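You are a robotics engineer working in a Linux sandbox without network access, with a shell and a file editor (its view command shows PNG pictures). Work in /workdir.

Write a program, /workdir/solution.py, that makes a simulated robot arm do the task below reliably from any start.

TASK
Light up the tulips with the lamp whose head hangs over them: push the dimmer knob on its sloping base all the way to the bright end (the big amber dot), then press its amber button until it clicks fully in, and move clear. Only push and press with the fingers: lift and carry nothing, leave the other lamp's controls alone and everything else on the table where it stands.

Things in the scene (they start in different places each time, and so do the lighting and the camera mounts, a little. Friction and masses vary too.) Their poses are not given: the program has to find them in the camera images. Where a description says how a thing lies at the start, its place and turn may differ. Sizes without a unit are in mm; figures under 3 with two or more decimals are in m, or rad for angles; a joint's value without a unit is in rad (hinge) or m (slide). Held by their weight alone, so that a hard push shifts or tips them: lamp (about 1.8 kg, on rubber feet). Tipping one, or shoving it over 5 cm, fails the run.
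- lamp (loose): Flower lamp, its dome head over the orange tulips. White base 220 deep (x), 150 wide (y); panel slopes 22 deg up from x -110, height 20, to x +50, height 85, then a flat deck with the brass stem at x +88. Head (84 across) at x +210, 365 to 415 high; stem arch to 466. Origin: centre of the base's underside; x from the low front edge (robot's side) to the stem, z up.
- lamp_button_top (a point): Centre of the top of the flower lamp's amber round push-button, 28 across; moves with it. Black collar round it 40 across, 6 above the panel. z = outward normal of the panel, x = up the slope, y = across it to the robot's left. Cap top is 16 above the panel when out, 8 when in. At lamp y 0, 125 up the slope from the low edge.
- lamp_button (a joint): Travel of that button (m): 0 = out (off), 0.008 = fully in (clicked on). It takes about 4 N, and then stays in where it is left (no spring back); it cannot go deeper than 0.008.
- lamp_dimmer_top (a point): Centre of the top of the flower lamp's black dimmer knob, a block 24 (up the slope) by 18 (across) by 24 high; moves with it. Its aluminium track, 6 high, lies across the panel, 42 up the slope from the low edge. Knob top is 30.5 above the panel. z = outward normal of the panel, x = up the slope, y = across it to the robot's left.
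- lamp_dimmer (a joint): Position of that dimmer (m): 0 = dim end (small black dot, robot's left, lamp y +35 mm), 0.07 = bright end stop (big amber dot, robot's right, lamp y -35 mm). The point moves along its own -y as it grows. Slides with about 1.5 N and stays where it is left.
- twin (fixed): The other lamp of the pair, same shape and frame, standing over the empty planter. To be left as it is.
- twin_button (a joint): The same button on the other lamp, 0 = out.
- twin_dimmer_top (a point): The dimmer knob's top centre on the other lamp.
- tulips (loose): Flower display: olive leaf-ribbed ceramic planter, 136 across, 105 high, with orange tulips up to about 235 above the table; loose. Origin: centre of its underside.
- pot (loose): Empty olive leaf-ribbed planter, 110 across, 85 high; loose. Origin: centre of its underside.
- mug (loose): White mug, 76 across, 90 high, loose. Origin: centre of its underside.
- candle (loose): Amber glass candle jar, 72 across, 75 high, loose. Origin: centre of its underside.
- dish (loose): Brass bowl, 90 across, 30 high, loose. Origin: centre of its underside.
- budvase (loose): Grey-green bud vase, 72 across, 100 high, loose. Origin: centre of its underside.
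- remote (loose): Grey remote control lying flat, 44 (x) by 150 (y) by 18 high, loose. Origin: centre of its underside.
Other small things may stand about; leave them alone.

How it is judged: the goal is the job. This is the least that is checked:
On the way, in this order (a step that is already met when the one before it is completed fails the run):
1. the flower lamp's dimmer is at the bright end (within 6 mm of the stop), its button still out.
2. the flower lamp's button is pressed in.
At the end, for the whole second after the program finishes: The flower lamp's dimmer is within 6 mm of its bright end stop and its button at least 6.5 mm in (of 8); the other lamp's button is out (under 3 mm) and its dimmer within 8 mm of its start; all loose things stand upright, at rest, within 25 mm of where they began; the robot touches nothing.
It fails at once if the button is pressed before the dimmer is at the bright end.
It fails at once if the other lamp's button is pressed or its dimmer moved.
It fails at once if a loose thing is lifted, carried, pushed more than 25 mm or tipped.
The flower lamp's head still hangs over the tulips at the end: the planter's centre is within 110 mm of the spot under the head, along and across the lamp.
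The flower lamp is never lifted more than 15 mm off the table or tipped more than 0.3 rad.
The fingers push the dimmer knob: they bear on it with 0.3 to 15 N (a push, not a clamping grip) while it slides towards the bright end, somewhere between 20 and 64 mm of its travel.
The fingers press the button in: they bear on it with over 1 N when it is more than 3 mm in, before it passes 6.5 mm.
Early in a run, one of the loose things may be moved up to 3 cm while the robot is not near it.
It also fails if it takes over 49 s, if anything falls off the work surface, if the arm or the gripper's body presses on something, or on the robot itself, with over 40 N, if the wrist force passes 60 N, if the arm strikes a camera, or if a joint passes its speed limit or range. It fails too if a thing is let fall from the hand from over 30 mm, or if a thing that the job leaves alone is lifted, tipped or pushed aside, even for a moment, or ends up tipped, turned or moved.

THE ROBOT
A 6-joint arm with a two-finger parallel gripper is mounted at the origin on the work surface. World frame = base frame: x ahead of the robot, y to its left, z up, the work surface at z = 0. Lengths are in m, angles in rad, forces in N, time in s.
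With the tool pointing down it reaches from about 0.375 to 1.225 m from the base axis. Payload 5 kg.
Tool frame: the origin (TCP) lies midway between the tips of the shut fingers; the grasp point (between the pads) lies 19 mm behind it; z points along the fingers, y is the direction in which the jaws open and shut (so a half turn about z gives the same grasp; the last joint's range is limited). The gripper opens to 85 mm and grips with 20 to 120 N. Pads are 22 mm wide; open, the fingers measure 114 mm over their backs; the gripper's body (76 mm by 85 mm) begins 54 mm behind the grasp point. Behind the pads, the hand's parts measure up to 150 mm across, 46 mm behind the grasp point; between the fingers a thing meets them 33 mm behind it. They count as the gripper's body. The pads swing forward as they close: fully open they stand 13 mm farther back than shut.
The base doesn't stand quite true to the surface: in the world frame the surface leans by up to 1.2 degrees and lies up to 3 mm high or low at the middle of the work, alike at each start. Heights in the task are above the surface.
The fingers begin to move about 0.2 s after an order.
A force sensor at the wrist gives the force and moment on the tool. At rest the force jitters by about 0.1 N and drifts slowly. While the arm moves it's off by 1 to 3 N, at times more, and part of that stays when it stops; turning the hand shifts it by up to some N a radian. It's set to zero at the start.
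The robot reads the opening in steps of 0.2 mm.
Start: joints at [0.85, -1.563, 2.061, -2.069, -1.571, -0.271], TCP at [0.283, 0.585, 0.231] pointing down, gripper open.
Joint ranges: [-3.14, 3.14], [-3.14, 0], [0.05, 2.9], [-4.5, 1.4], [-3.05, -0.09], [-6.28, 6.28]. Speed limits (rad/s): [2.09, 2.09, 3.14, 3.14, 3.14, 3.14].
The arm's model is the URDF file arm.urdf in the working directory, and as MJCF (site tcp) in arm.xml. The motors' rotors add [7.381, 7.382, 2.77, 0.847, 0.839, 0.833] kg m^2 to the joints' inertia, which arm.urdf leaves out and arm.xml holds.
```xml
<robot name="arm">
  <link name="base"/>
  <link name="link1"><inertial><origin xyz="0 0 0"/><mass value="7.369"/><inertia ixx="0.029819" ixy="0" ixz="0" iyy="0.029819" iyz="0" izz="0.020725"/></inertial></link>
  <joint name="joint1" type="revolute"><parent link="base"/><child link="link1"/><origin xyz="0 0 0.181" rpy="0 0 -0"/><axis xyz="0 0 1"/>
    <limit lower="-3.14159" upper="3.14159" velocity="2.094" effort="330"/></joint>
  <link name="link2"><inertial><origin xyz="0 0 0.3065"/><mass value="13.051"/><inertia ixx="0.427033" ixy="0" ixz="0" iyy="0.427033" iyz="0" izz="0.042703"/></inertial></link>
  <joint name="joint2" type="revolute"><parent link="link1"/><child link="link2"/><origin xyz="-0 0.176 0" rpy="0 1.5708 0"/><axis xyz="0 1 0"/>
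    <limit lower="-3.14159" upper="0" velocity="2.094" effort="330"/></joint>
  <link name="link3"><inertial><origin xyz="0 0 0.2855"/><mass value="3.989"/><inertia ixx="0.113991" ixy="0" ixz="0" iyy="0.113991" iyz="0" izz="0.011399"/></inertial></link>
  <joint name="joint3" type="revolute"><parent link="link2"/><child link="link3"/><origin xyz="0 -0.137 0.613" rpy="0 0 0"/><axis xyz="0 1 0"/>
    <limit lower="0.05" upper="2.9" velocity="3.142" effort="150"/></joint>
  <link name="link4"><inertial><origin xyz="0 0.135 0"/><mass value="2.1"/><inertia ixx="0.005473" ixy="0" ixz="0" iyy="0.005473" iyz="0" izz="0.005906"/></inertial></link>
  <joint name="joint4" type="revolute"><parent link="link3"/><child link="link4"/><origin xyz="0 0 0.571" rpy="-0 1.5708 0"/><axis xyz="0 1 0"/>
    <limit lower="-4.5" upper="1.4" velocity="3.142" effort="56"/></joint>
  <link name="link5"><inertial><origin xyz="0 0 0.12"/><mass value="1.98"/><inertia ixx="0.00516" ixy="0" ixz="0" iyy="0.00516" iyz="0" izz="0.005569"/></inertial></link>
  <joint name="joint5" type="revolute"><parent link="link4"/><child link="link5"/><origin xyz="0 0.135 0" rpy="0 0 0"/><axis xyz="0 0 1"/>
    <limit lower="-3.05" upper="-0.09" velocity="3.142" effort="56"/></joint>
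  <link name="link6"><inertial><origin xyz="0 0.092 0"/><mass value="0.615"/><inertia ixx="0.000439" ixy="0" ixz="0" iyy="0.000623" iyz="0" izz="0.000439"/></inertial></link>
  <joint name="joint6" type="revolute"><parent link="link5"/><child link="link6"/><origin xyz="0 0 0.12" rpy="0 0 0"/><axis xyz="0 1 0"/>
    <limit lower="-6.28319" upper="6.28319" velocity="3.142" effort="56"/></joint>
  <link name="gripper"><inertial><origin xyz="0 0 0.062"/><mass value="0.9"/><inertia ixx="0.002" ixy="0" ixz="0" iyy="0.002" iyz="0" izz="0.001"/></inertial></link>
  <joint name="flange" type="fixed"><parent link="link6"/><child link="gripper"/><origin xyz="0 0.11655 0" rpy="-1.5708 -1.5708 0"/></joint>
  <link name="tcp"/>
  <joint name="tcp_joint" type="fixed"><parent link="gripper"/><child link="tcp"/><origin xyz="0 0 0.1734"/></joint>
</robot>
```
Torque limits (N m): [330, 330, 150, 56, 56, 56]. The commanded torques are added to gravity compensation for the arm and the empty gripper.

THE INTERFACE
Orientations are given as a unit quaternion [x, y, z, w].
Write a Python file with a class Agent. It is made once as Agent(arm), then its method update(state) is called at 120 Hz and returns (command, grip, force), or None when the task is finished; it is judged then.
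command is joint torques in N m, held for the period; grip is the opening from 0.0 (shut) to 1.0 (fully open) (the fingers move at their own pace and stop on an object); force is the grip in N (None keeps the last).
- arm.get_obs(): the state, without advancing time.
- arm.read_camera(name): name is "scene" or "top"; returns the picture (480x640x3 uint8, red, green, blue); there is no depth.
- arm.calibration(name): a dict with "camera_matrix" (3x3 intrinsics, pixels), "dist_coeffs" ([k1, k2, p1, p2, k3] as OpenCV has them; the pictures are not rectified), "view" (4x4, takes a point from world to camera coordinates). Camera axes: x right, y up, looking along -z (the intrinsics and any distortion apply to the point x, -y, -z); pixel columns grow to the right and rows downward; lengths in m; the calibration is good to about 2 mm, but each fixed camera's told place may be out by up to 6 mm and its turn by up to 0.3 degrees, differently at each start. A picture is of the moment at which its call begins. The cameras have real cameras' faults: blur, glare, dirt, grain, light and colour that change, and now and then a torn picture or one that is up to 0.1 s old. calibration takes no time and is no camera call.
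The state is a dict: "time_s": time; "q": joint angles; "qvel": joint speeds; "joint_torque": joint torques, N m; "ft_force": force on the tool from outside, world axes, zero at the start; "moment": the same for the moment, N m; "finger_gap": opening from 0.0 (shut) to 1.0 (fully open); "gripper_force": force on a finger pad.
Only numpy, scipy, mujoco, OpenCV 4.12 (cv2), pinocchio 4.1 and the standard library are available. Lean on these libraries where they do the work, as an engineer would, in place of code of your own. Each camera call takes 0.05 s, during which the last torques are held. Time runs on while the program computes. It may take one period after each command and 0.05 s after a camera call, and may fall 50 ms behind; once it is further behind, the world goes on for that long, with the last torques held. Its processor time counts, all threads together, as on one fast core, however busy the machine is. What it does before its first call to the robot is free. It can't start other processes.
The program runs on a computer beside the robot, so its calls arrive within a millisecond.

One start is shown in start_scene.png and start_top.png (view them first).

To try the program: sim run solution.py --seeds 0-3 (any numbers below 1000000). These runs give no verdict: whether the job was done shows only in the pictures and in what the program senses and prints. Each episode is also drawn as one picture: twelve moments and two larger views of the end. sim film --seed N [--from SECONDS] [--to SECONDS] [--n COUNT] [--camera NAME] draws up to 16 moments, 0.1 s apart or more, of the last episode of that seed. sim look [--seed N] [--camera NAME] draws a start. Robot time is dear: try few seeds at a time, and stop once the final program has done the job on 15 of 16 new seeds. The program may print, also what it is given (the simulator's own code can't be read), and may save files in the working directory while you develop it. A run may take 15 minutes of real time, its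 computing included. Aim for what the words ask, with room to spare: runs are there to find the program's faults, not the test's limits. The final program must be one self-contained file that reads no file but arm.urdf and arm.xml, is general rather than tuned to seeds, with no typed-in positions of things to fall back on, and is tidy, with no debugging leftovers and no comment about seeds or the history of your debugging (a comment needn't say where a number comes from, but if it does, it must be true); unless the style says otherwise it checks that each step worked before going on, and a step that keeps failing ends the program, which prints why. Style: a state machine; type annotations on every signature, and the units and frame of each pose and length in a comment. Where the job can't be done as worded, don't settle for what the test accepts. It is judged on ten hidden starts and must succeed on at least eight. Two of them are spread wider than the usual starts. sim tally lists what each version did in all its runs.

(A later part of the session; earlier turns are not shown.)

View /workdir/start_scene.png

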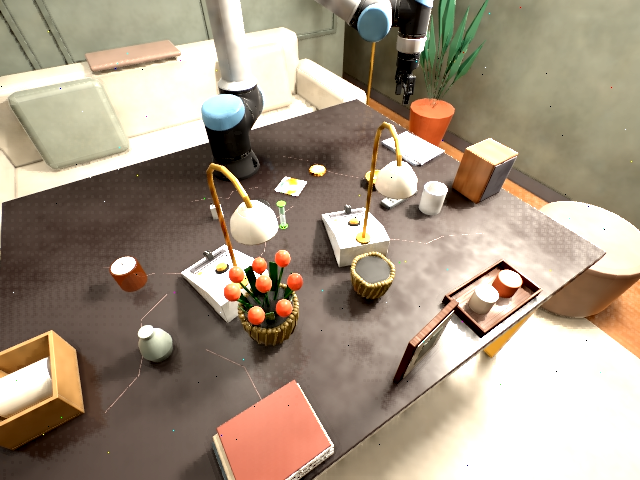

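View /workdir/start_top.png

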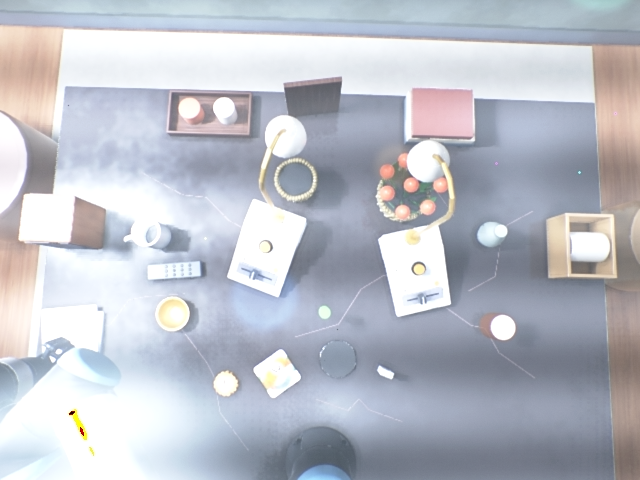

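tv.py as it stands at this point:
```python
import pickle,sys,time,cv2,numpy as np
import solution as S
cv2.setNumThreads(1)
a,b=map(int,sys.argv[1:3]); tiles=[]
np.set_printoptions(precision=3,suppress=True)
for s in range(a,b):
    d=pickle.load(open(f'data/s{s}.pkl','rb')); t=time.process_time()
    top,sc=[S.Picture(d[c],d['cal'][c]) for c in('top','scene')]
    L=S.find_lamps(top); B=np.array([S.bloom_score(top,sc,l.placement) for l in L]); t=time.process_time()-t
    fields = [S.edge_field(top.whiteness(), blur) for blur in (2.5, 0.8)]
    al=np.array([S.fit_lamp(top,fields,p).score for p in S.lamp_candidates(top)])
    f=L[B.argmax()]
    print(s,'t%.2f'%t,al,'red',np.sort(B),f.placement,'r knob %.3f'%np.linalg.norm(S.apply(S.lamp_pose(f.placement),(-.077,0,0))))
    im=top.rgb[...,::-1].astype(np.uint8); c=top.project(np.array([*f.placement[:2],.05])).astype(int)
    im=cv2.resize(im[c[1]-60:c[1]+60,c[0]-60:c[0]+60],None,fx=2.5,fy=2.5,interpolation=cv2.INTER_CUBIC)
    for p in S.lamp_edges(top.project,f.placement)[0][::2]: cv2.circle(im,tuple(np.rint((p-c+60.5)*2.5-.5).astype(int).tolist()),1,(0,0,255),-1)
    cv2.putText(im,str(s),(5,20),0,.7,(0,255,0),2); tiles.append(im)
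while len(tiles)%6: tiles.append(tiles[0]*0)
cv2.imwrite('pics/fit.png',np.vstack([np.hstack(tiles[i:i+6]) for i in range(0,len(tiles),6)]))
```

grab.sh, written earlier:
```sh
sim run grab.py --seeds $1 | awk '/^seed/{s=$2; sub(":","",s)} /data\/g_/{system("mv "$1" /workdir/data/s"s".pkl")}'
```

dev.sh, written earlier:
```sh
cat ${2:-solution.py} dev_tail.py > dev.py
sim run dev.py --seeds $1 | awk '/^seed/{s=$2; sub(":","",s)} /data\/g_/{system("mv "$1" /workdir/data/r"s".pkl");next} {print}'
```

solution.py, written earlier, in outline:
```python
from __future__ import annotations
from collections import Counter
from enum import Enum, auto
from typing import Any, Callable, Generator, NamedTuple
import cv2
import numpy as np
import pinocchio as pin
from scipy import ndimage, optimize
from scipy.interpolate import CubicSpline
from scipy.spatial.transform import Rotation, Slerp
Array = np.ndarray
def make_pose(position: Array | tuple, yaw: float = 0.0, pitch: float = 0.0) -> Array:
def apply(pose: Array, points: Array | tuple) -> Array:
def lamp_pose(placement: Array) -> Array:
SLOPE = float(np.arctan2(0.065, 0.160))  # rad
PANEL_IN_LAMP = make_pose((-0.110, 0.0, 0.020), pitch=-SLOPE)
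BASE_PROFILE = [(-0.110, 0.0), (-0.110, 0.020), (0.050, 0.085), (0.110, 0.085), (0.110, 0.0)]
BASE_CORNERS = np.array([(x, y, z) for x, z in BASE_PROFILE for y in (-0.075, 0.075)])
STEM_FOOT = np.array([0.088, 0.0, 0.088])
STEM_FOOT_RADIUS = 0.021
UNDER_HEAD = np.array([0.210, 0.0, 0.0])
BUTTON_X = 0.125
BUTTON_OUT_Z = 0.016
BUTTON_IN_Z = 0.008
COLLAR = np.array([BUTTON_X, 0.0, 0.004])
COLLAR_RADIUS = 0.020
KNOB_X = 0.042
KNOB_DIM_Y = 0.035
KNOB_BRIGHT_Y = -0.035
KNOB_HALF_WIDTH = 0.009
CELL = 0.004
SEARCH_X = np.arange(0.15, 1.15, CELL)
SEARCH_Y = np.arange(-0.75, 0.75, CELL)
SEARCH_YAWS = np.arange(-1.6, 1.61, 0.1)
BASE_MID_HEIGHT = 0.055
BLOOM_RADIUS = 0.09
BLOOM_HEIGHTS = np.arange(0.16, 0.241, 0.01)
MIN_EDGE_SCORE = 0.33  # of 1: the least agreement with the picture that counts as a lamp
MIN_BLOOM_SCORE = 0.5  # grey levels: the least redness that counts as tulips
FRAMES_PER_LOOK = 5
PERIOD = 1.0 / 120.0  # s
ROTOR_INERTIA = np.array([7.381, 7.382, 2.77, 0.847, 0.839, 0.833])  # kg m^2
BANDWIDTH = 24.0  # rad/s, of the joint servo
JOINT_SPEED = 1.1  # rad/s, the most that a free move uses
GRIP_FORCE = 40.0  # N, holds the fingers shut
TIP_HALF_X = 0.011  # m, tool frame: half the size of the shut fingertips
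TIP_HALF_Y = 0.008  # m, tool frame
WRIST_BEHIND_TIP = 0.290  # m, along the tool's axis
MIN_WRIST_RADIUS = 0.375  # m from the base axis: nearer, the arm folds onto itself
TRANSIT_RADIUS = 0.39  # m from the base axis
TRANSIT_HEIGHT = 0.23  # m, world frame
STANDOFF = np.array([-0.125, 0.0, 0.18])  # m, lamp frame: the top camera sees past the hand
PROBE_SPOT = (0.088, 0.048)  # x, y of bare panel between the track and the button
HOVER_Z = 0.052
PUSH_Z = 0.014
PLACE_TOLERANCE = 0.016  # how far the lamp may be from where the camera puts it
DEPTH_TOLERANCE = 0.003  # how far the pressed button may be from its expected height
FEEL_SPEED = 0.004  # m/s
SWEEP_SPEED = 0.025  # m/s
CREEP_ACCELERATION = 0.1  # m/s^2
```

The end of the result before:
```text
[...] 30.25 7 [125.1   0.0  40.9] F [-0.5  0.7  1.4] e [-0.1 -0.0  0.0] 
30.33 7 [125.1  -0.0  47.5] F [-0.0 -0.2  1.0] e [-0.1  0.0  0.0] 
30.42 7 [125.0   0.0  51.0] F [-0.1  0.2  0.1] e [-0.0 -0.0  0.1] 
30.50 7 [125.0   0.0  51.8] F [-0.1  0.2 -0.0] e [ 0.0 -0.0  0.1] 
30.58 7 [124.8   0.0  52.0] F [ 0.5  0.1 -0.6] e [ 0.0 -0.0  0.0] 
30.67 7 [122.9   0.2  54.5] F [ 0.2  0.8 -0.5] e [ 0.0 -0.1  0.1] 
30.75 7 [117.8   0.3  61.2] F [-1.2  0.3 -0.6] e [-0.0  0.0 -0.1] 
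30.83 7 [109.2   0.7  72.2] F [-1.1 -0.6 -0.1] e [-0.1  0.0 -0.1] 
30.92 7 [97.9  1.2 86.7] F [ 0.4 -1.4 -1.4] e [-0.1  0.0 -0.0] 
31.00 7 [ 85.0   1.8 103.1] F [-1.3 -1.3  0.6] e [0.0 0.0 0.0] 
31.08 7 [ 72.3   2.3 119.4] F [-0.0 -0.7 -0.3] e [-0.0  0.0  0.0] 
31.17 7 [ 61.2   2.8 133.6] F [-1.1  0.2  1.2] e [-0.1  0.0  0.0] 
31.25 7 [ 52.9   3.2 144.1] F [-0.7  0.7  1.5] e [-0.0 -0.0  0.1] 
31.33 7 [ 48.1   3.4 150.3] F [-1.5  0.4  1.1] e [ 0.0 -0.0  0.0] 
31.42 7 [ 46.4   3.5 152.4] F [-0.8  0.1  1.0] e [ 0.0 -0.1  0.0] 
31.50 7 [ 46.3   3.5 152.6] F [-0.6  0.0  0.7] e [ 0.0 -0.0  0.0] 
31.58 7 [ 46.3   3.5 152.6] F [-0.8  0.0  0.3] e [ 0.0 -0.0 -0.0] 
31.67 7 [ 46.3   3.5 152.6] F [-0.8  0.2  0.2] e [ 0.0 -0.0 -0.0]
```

```bash
cd /workdir; cat > ends.py <<'E'
import pickle,sys,cv2,numpy as np,solution as S
T=[]
for s in sys.argv[1:]:
    d=pickle.load(open(f'data/r{s}.pkl','rb')); P=S.Picture([np.zeros((480,640,3))],d['cal']['top'])
    c=P.project(np.array([*d['pl'][:2],.05])).astype(int); tops=[p[2] for p in d['pics'] if p[1]=='top']
    t=np.hstack([cv2.resize(np.ascontiguousarray(i[c[1]-60:c[1]+60,c[0]-50:c[0]+50,::-1]),None,fx=2.4,fy=2.4,interpolation=cv2.INTER_CUBIC) for i in (tops[0],tops[-1])])
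    cv2.putText(t,s,(5,20),0,.7,(0,255,0),2);T.append(t)
    L=d['log']; o=s
    for k,n in((4,'probe'),(5,'slide'),(6,'press')):
        l=L[L[:,1]==k]
        if len(l): o+=' %s maxF %.1f'%(n,np.linalg.norm(l[:,5:8],axis=1).max())
    o+=' free %.1f'%np.linalg.norm(L[L[:,1]<4,5:8],axis=1).max()
    l=L[(L[:,1]==5)&(L[:,4]<15)]
    if len(l): o+=' drag %.1f'%(np.median(l[(l[:,3]<0)&(l[:,3]>-10),6])-np.median(l[l[:,3]>62,6]))
    l=L[(L[:,1]==6)&(L[:,2]>110)&(L[:,4]<22.5)]
    if len(l):
        f=l[:,7]-np.median(l[:30,7]); z=l[f>2,4]; o+=' button z %.1f->%.1f travel %.1f F %.1f'%(z.max(),z.min(),np.ptp(z),np.median(f[f>2]))
    print(o,'q3max %.2f'%L[:,19].max(),'T %.1f'%L[-1,0])
while len(T)%4:T.append(T[0]*0)
cv2.imwrite('pics/ends.png',np.vstack([np.hstack(T[i:i+4]) for i in range(0,len(T),4)]))
E
bash dev.sh 22;bash dev.sh 18; bash dev.sh 11;  python ends.py 1 22 18 11
```

View /workdir/pics/ends.png

View /workdir/pics/film_28_22.png

```text
seed 22: ran (30.04 s, 1.12 s of it while the program computed)
  peaks (forces smoothed over 0.04 s; joint_speed as a share of its limit): {'wrist_N': 11.78, 'joint_speed': 0.53}
  printed:
    0.0 SURVEY [0. 0. 0.] corr [ 94.4   0.  -59.9] tip [282.3 585.  230.5] lean 0.00
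    0.9 TRANSIT [ 0.4992 -0.1269  0.1837] corr [-338.8  215.9  116.1] tip [282.3 585.1 230.6] lean 0.00
    4.5 LOCATE [ 0.4992 -0.1269  0.1837] corr [-338.8  215.9  116.1] tip [ 362.4 -144.2  230. ] lean 0.00
    5.9 PROBE [ 0.4991 -0.1267  0.1837] corr [0. 0. 0.] tip [ 46.4  -0.5 151.1] lean 0.21
    12.8 SLIDE [ 0.4991 -0.1267  0.1837] corr [ 0.   0.  -0.1] tip [87.9 48.  52. ] lean 0.21
    19.4 PRESS [ 0.4991 -0.1267  0.1837] corr [-0.   7.2 -0.1] tip [ 41.9 -13.5  14.1] lean 0.21
    The dimmer is at its bright end and the button is in.
    25.8 WITHDRAW [ 0.4991 -0.1267  0.1837] corr [-0.   7.2 -0.1] tip [124.9  -0.    8.1] lean 0.21
    27.9 DONE [ 0.4991 -0.1267  0.1837] corr [-0.   7.2 -0.1] tip [ 46.3  -7.1 151. ] lean 0.21
    end shift [ 0.      0.0002 -0.0004] 0.6894434754006442
seed 22 drawn, picture: /workdir/pics/film_28_22.png
1 run
seed 18: ran (30.97 s, 1.16 s of it while the program computed)
  peaks (forces smoothed over 0.04 s; joint_speed as a share of its limit): {'wrist_N': 10.66, 'joint_speed': 0.53}
  printed:
    0.0 SURVEY [0. 0. 0.] corr [ 94.4   0.  -59.9] tip [282.3 585.  230.6] lean 0.00
    0.9 TRANSIT [ 0.4701 -0.2545 -0.7263] corr [-387.8 -121.9  136. ] tip [282.3 585.1 230.6] lean 0.00
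    4.6 LOCATE [ 0.4701 -0.2545 -0.7263] corr [-387.8 -121.9  136. ] tip [ 354.9 -161.6  230. ] lean 0.00
    6.1 PROBE [ 0.4702 -0.2542 -0.7291] corr [-0.  0.  0.] tip [ 45.8  -0.5 151.1] lean 0.25
    12.8 SLIDE [ 0.4702 -0.2542 -0.7291] corr [-0.   0.   0.6] tip [88. 48. 52.] lean 0.25
    20.5 PRESS [ 0.4702 -0.2542 -0.7291] corr [0.  2.9 0.6] tip [ 41.9 -13.6  14. ] lean 0.25
    The dimmer is at its bright end and the button is in.
    26.7 WITHDRAW [ 0.4702 -0.2542 -0.7291] corr [0.  2.9 0.6] tip [125.   -0.1   8.8] lean 0.25
    28.8 DONE [ 0.4702 -0.2542 -0.7291] corr [0.  2.9 0.6] tip [ 46.3  -2.9 150.6] lean 0.25
    end shift [ 0.0002 -0.0002 -0.0012] 0.5921484473141911
seed 18 drawn, picture: /workdir/pics/film_29_18.png
1 run
seed 11: ran (30.72 s, 1.18 s of it while the program computed)
  peaks (forces smoothed over 0.04 s; joint_speed as a share of its limit): {'wrist_N': 10.93, 'joint_speed': 0.46}
  printed:
    0.0 SURVEY [0. 0. 0.] corr [ 94.4   0.  -59.9] tip [282.3 585.  230.6] lean 0.00
    0.9 TRANSIT [ 0.56    0.1857 -0.3649] corr [-328.9 -373.4  112. ] tip [282.4 585.1 230.6] lean 0.00
    3.4 LOCATE [ 0.56    0.1857 -0.3649] corr [-328.9 -373.4  112. ] tip [346.1 179.8 230. ] lean 0.00
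    5.5 PROBE [ 0.5602  0.1859 -0.3647] corr [0. 0. 0.] tip [ 46.6   0.3 154.5] lean 0.39
    13.5 SLIDE [ 0.5602  0.1859 -0.3647] corr [ 0.   0.  -3.6] tip [87.9 48.  51.9] lean 0.39
    20.1 PRESS [ 0.5602  0.1859 -0.3647] corr [ 0.   7.1 -3.6] tip [ 41.8 -13.7  13.9] lean 0.39
    The dimmer is at its bright end and the button is in.
    26.6 WITHDRAW [ 0.5602  0.1859 -0.3647] corr [ 0.   7.1 -3.6] tip [124.9  -0.    7.7] lean 0.39
    28.5 DONE [ 0.5602  0.1859 -0.3647] corr [ 0.   7.1 -3.6] tip [ 46.3  -7.1 157.5] lean 0.39
    end shift [-0.0003 -0.0001 -0.0007] 0.47182337469048163
seed 11 drawn, picture: /workdir/pics/film_30_11.png
1 run
1 probe maxF 6.5 slide maxF 7.0 press maxF 13.2 free 4.9 drag 1.3 button z 15.4->7.2 travel 8.2 F 3.9 q3max 2.54 T 31.7
22 probe maxF 4.4 slide maxF 6.8 press maxF 14.4 free 4.8 drag 1.5 button z 16.2->8.0 travel 8.2 F 4.3 q3max 2.74 T 27.9
18 probe maxF 4.0 slide maxF 6.5 press maxF 12.8 free 3.9 drag 1.6 button z 17.0->8.8 travel 8.2 F 3.9 q3max 2.70 T 28.8
11 probe maxF 6.3 slide maxF 5.3 press maxF 14.0 free 5.4 drag 1.4 button z 15.8->7.6 travel 8.2 F 4.2 q3max 2.60 T 28.5
```

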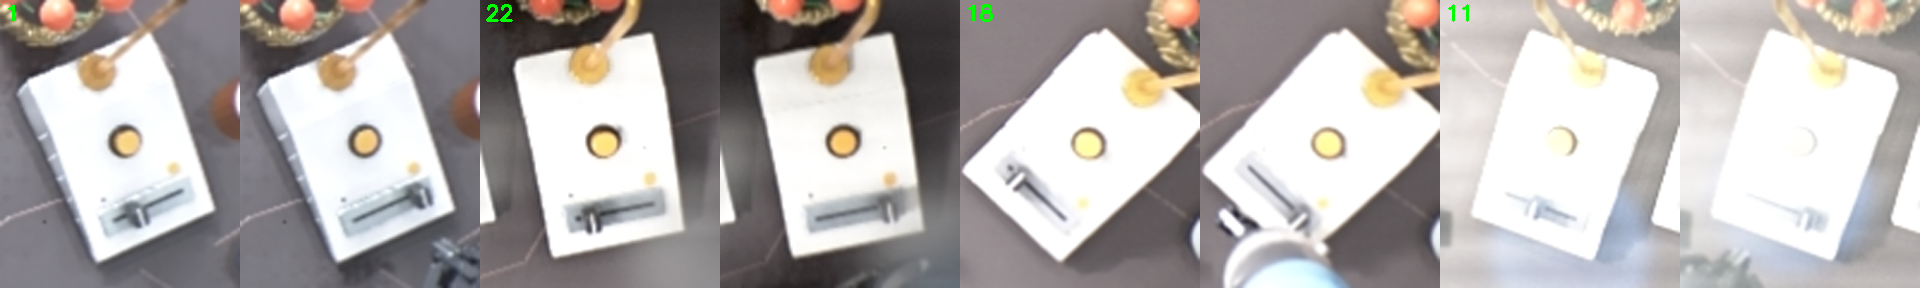

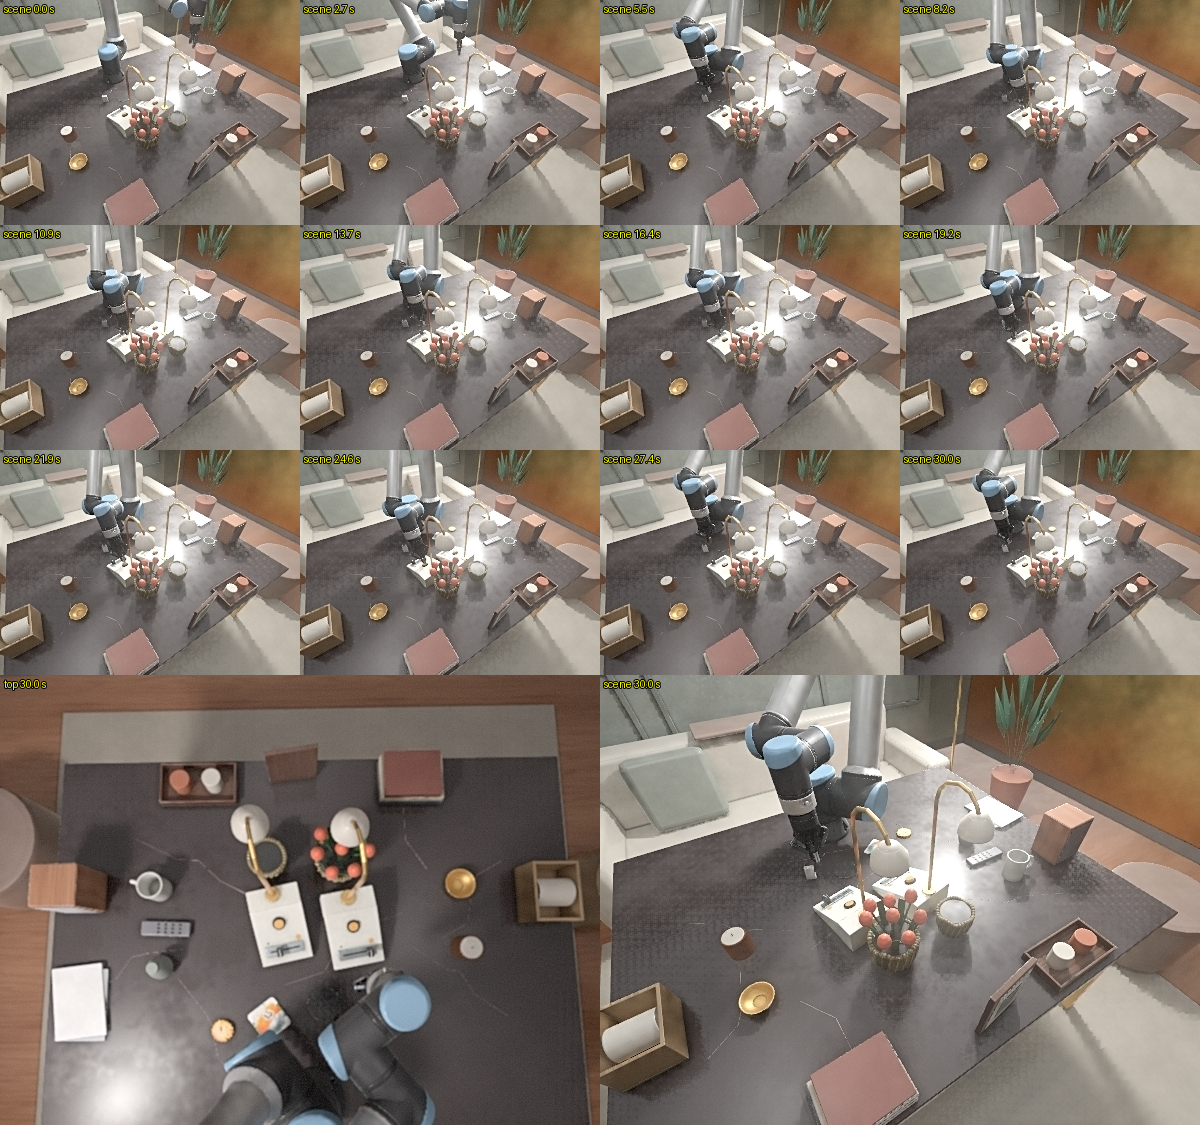

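```bash
cd /workdir; bash grab.sh 24-59; python tv.py 24 60
cat > geo.py <<'E'
import solution as S,numpy as np,pickle,pinocchio as pin
np.set_printoptions(precision=3,suppress=True)
rng=np.random.default_rng(0); cam=np.array([.47,.03,1.235])
q0=np.array([0.85, -1.563, 2.061, -2.069, -1.571, -0.271])
def spheres(a,q):
    T=a.tool_pose(q); M=[m.homogeneous for m in a.data.oMi]; o=[]
    for P,p,r,rad in[(T,(0,0,0),(0,0,-.05),.02),(T,(0,-.04,-.09),(0,.04,-.09),.03),(T,(0,0,-.12),(0,0,-.31),.048),(M[5],(0,0,-.02),(0,0,.13),.05),(M[4],(0,-.02,0),(0,.135,0),.055),(M[3],(0,0,0),(0,0,.571),.055),(M[2],(0,0,0),(0,0,.613),.07),(M[2],(0,0,.613),(0,-.137,.613),.07)]:
        o+=[np.r_[x,rad] for x in S.apply(P,np.linspace(p,r,14))]
    return np.array(o)
def occ(sp,pl):
    c=np.array([(-.11,-.075,.02),(.05,-.075,.085),(.11,-.075,.085),(.11,.075,.085),(.05,.075,.085),(-.11,.075,.02),(-.11,-.075,.02)])
    pts=np.vstack([np.linspace(a,b,int(np.linalg.norm(a-b)*50)) for a,b in zip(c,c[1:])]+[[(0,0,.07)]*6,[(.088,0,.088)]*6])
    d=S.apply(S.lamp_pose(pl),pts)-cam; d/=np.linalg.norm(d,axis=1)[:,None]
    return (np.linalg.norm(np.cross(d[:,None],sp[None,:,:3]-cam),axis=2)<sp[:,3]).any(1).mean()
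R=[]
for i in range(600):
    r,b=rng.uniform(.44,.76),rng.uniform(-.8,.8); pl=np.array([r*np.cos(b),r*np.sin(b),np.clip(rng.uniform(-.95,.95),b-1.25,b+1.25)])
    A=S.Agent(None);a=A.arm;A.placement=pl;A.panel=S.lamp_pose(pl)@S.PANEL_IN_LAMP
    tr=A.standoff(True);tr[:2,3]*=.39/np.linalg.norm(tr[:2,3]);tr[2,3]=.23
    l=A.lean_at(S.KNOB_X);lb=A.lean_at(S.BUTTON_X);q=q0.copy();q[0]=b-.4;cl=[];oc=[];q3=0
    stem=S.apply(S.lamp_pose(pl),np.linspace((.088,0,.085),(.088,0,.45),30))
    try:
      for p in[tr,A.standoff(),A.over_panel(*S.PROBE_SPOT,.052,l),A.over_panel(*S.PROBE_SPOT,0,l),A.over_panel(.042,.072,.014,l),A.over_panel(.042,-.03,.014,l),A.over_panel(.125,0,.008,lb)]:
        q=a.solve(p,q);sp=spheres(a,q);q3=max(q3,q[2]);oc.append(occ(sp,pl))
        cl.append((np.linalg.norm(sp[:,None,:3]-stem,axis=2)-sp[:,3:]).min()-.006)
    except S.StepFailed: print('unreach',pl);continue
    R.append([r,b,pl[2],q3,min(cl),*oc[:3]])
R=np.array(R)
for k,sg in((3,-1),(4,1),(5,-1),(6,-1),(7,-1)): print(k,np.percentile(R[:,k],[50,80,95]),'\n',R[np.argsort(sg*R[:,k])[:4]])
E
python geo.py
```

View /workdir/pics/fit.png

```text
24 t0.40 [0.665 0.688 0.226 0.237 0.243] red [ 0.009 27.669] [ 0.571 -0.255  0.228] r knob 0.566
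25 t0.40 [0.684 0.681 0.247 0.232 0.284] red [ 0.036 19.268] [ 0.49   0.069 -0.009] r knob 0.418
26 t0.40 [0.686 0.702 0.291 0.29  0.225] red [ 0.    19.606] [0.56  0.16  0.124] r knob 0.507
27 t0.39 [0.627 0.694 0.231 0.207 0.231] red [ 0.011 20.862] [ 0.471 -0.265 -0.162] r knob 0.469
28 t0.39 [0.596 0.664 0.232 0.211 0.158] red [ 0.   17.61] [ 0.531  0.211 -0.535] r knob 0.528
29 t0.39 [0.644 0.682 0.265 0.262 0.205] red [ 0.058 14.831] [ 0.5    0.205 -0.377] r knob 0.488
30 t0.37 [0.669 0.706 0.285 0.203 0.219] red [ 0.    19.896] [ 0.41   0.225 -0.063] r knob 0.405
31 t0.39 [0.682 0.686 0.301 0.268 0.175] red [ 0.    18.809] [ 0.487 -0.174 -0.378] r knob 0.440
32 t0.39 [0.68  0.706 0.316 0.23  0.28 ] red [ 0.124 19.528] [ 0.594 -0.18   0.098] r knob 0.550
33 t0.38 [0.645 0.677 0.334 0.253 0.211] red [ 0.    23.179] [ 0.576 -0.132 -0.362] r knob 0.515
34 t0.39 [0.658 0.67  0.27  0.194 0.23 ] red [ 0.543 18.957] [ 0.41   0.25  -0.095] r knob 0.421
35 t0.39 [0.695 0.717 0.332 0.257 0.219] red [ 0.062 23.152] [ 0.57  -0.247 -0.029] r knob 0.551
36 t0.39 [0.685 0.693 0.301 0.273 0.281] red [ 0.    19.007] [0.475 0.173 0.002] r knob 0.434
37 t0.40 [0.661 0.598 0.225 0.173 0.158] red [ 0.476 21.658] [ 0.633 -0.207  0.403] r knob 0.611
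38 t0.40 [0.678 0.688 0.299 0.172 0.219] red [ 0.063 14.054] [ 0.588  0.097 -0.358] r knob 0.530
39 t0.39 [0.63  0.671 0.299 0.311 0.261] red [ 0.   13.26] [ 0.587 -0.185  0.207] r knob 0.550
40 t0.39 [0.646 0.673 0.332 0.264 0.253] red [ 0.    22.619] [ 0.574 -0.195 -0.676] r knob 0.535
41 t0.39 [0.673 0.666 0.278 0.225 0.224] red [ 0.    19.453] [ 0.6    0.15  -0.205] r knob 0.550
42 t0.39 [0.673 0.677 0.209 0.21  0.224] red [ 0.001 25.335] [0.59  0.207 0.368] r knob 0.548
43 t0.39 [0.675 0.692 0.239 0.243 0.21 ] red [ 0.    16.683] [ 0.509  0.195 -0.062] r knob 0.476
44 t0.39 [0.683 0.702 0.287 0.29  0.149] red [ 0.001 18.083] [0.552 0.13  0.331] r knob 0.490
45 t0.39 [0.656 0.669 0.26  0.273 0.168] red [ 0.035 12.884] [0.608 0.157 0.008] r knob 0.553
46 t0.39 [0.678 0.692 0.297 0.227 0.169] red [ 0.218 18.514] [ 0.538  0.161 -0.144] r knob 0.493
47 t0.39 [0.598 0.677 0.259 0.287 0.166] red [ 0.    16.979] [ 0.436  0.293 -0.082] r knob 0.468
48 t0.40 [0.631 0.692 0.234 0.287 0.155] red [ 0.001 26.843] [0.493 0.285 0.339] r knob 0.494
49 t0.39 [0.658 0.683 0.248 0.216 0.206] red [ 0.117 20.318] [ 0.539  0.191 -0.047] r knob 0.502
50 t0.38 [0.656 0.689 0.235 0.241 0.171] red [ 0.    17.583] [0.461 0.202 0.179] r knob 0.429
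51 t0.40 [0.673 0.647 0.179 0.272 0.154] red [ 0.702 24.516] [ 0.448 -0.295 -0.396] r knob 0.461
52 t0.39 [0.67  0.702 0.292 0.282 0.267] red [ 0.    19.485] [ 0.535 -0.18  -0.275] r knob 0.488
53 t0.39 [0.629 0.676 0.226 0.256 0.179] red [ 0.014 17.686] [ 0.522 -0.129  0.22 ] r knob 0.470
54 t0.39 [0.594 0.659 0.229 0.175 0.165] red [ 0.007 21.56 ] [ 0.578 -0.264  0.175] r knob 0.574
55 t0.40 [0.686 0.672 0.306 0.294 0.289] red [ 0.056 21.412] [ 0.575 -0.099 -0.361] r knob 0.508
56 t0.40 [0.656 0.568 0.255 0.269 0.175] red [ 0.001 12.143] [0.542 0.113 0.443] r knob 0.479
57 t0.39 [0.643 0.671 0.243 0.252 0.236] red [ 0.    15.777] [ 0.607  0.233 -0.32 ] r knob 0.592
58 t0.40 [0.585 0.683 0.207 0.216 0.271] red [ 0.109 20.527] [ 0.661 -0.17   0.314] r knob 0.619
59 t0.39 [0.618 0.685 0.243 0.223 0.186] red [ 0.144 24.511] [ 0.517 -0.251 -0.159] r knob 0.501
3 [2.613 2.711 2.755] 
 [[ 0.516  0.074  0.718  2.804  0.06   0.     0.     0.146]
 [ 0.469 -0.015  0.854  2.802  0.06   0.     0.     0.167]
 [ 0.495  0.138  0.871  2.801  0.06   0.021  0.     0.146]
 [ 0.457 -0.763  0.139  2.796  0.06   0.     0.     0.208]]
4 [0.06 0.06 0.06] 
 [[ 0.443 -0.332 -0.189  2.715  0.053  0.188  0.062  0.438]
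 [ 0.44  -0.028  0.205  2.729  0.053  0.188  0.     0.188]
 [ 0.445  0.501  0.784  2.726  0.053  0.229  0.146  0.104]
 [ 0.442  0.354  0.336  2.709  0.053  0.188  0.042  0.125]]
5 [0.    0.    0.188] 
 [[ 0.443 -0.216 -0.801  2.713  0.06   0.271  0.146  0.375]
 [ 0.467  0.253  0.412  2.68   0.06   0.271  0.104  0.146]
 [ 0.465 -0.187 -0.637  2.701  0.06   0.271  0.146  0.375]
 [ 0.464  0.293  0.569  2.697  0.06   0.271  0.104  0.146]]
6 [0.021 0.104 0.146] 
 [[ 0.486 -0.49  -0.921  2.707  0.06   0.229  0.208  0.396]
 [ 0.757 -0.408 -0.872  2.439  0.06   0.     0.208  0.271]
 [ 0.74  -0.18  -0.637  2.439  0.06   0.     0.188  0.188]
 [ 0.739  0.294  0.615  2.439  0.06   0.     0.188  0.188]]
7 [0.167 0.229 0.292] 
 [[ 0.444 -0.621 -0.644  2.705  0.053  0.146  0.125  0.438]
 [ 0.443 -0.332 -0.189  2.715  0.053  0.188  0.062  0.438]
 [ 0.522 -0.684 -0.916  2.711  0.06   0.146  0.167  0.417]
 [ 0.508 -0.592 -0.712  2.691  0.06   0.167  0.146  0.417]]
```

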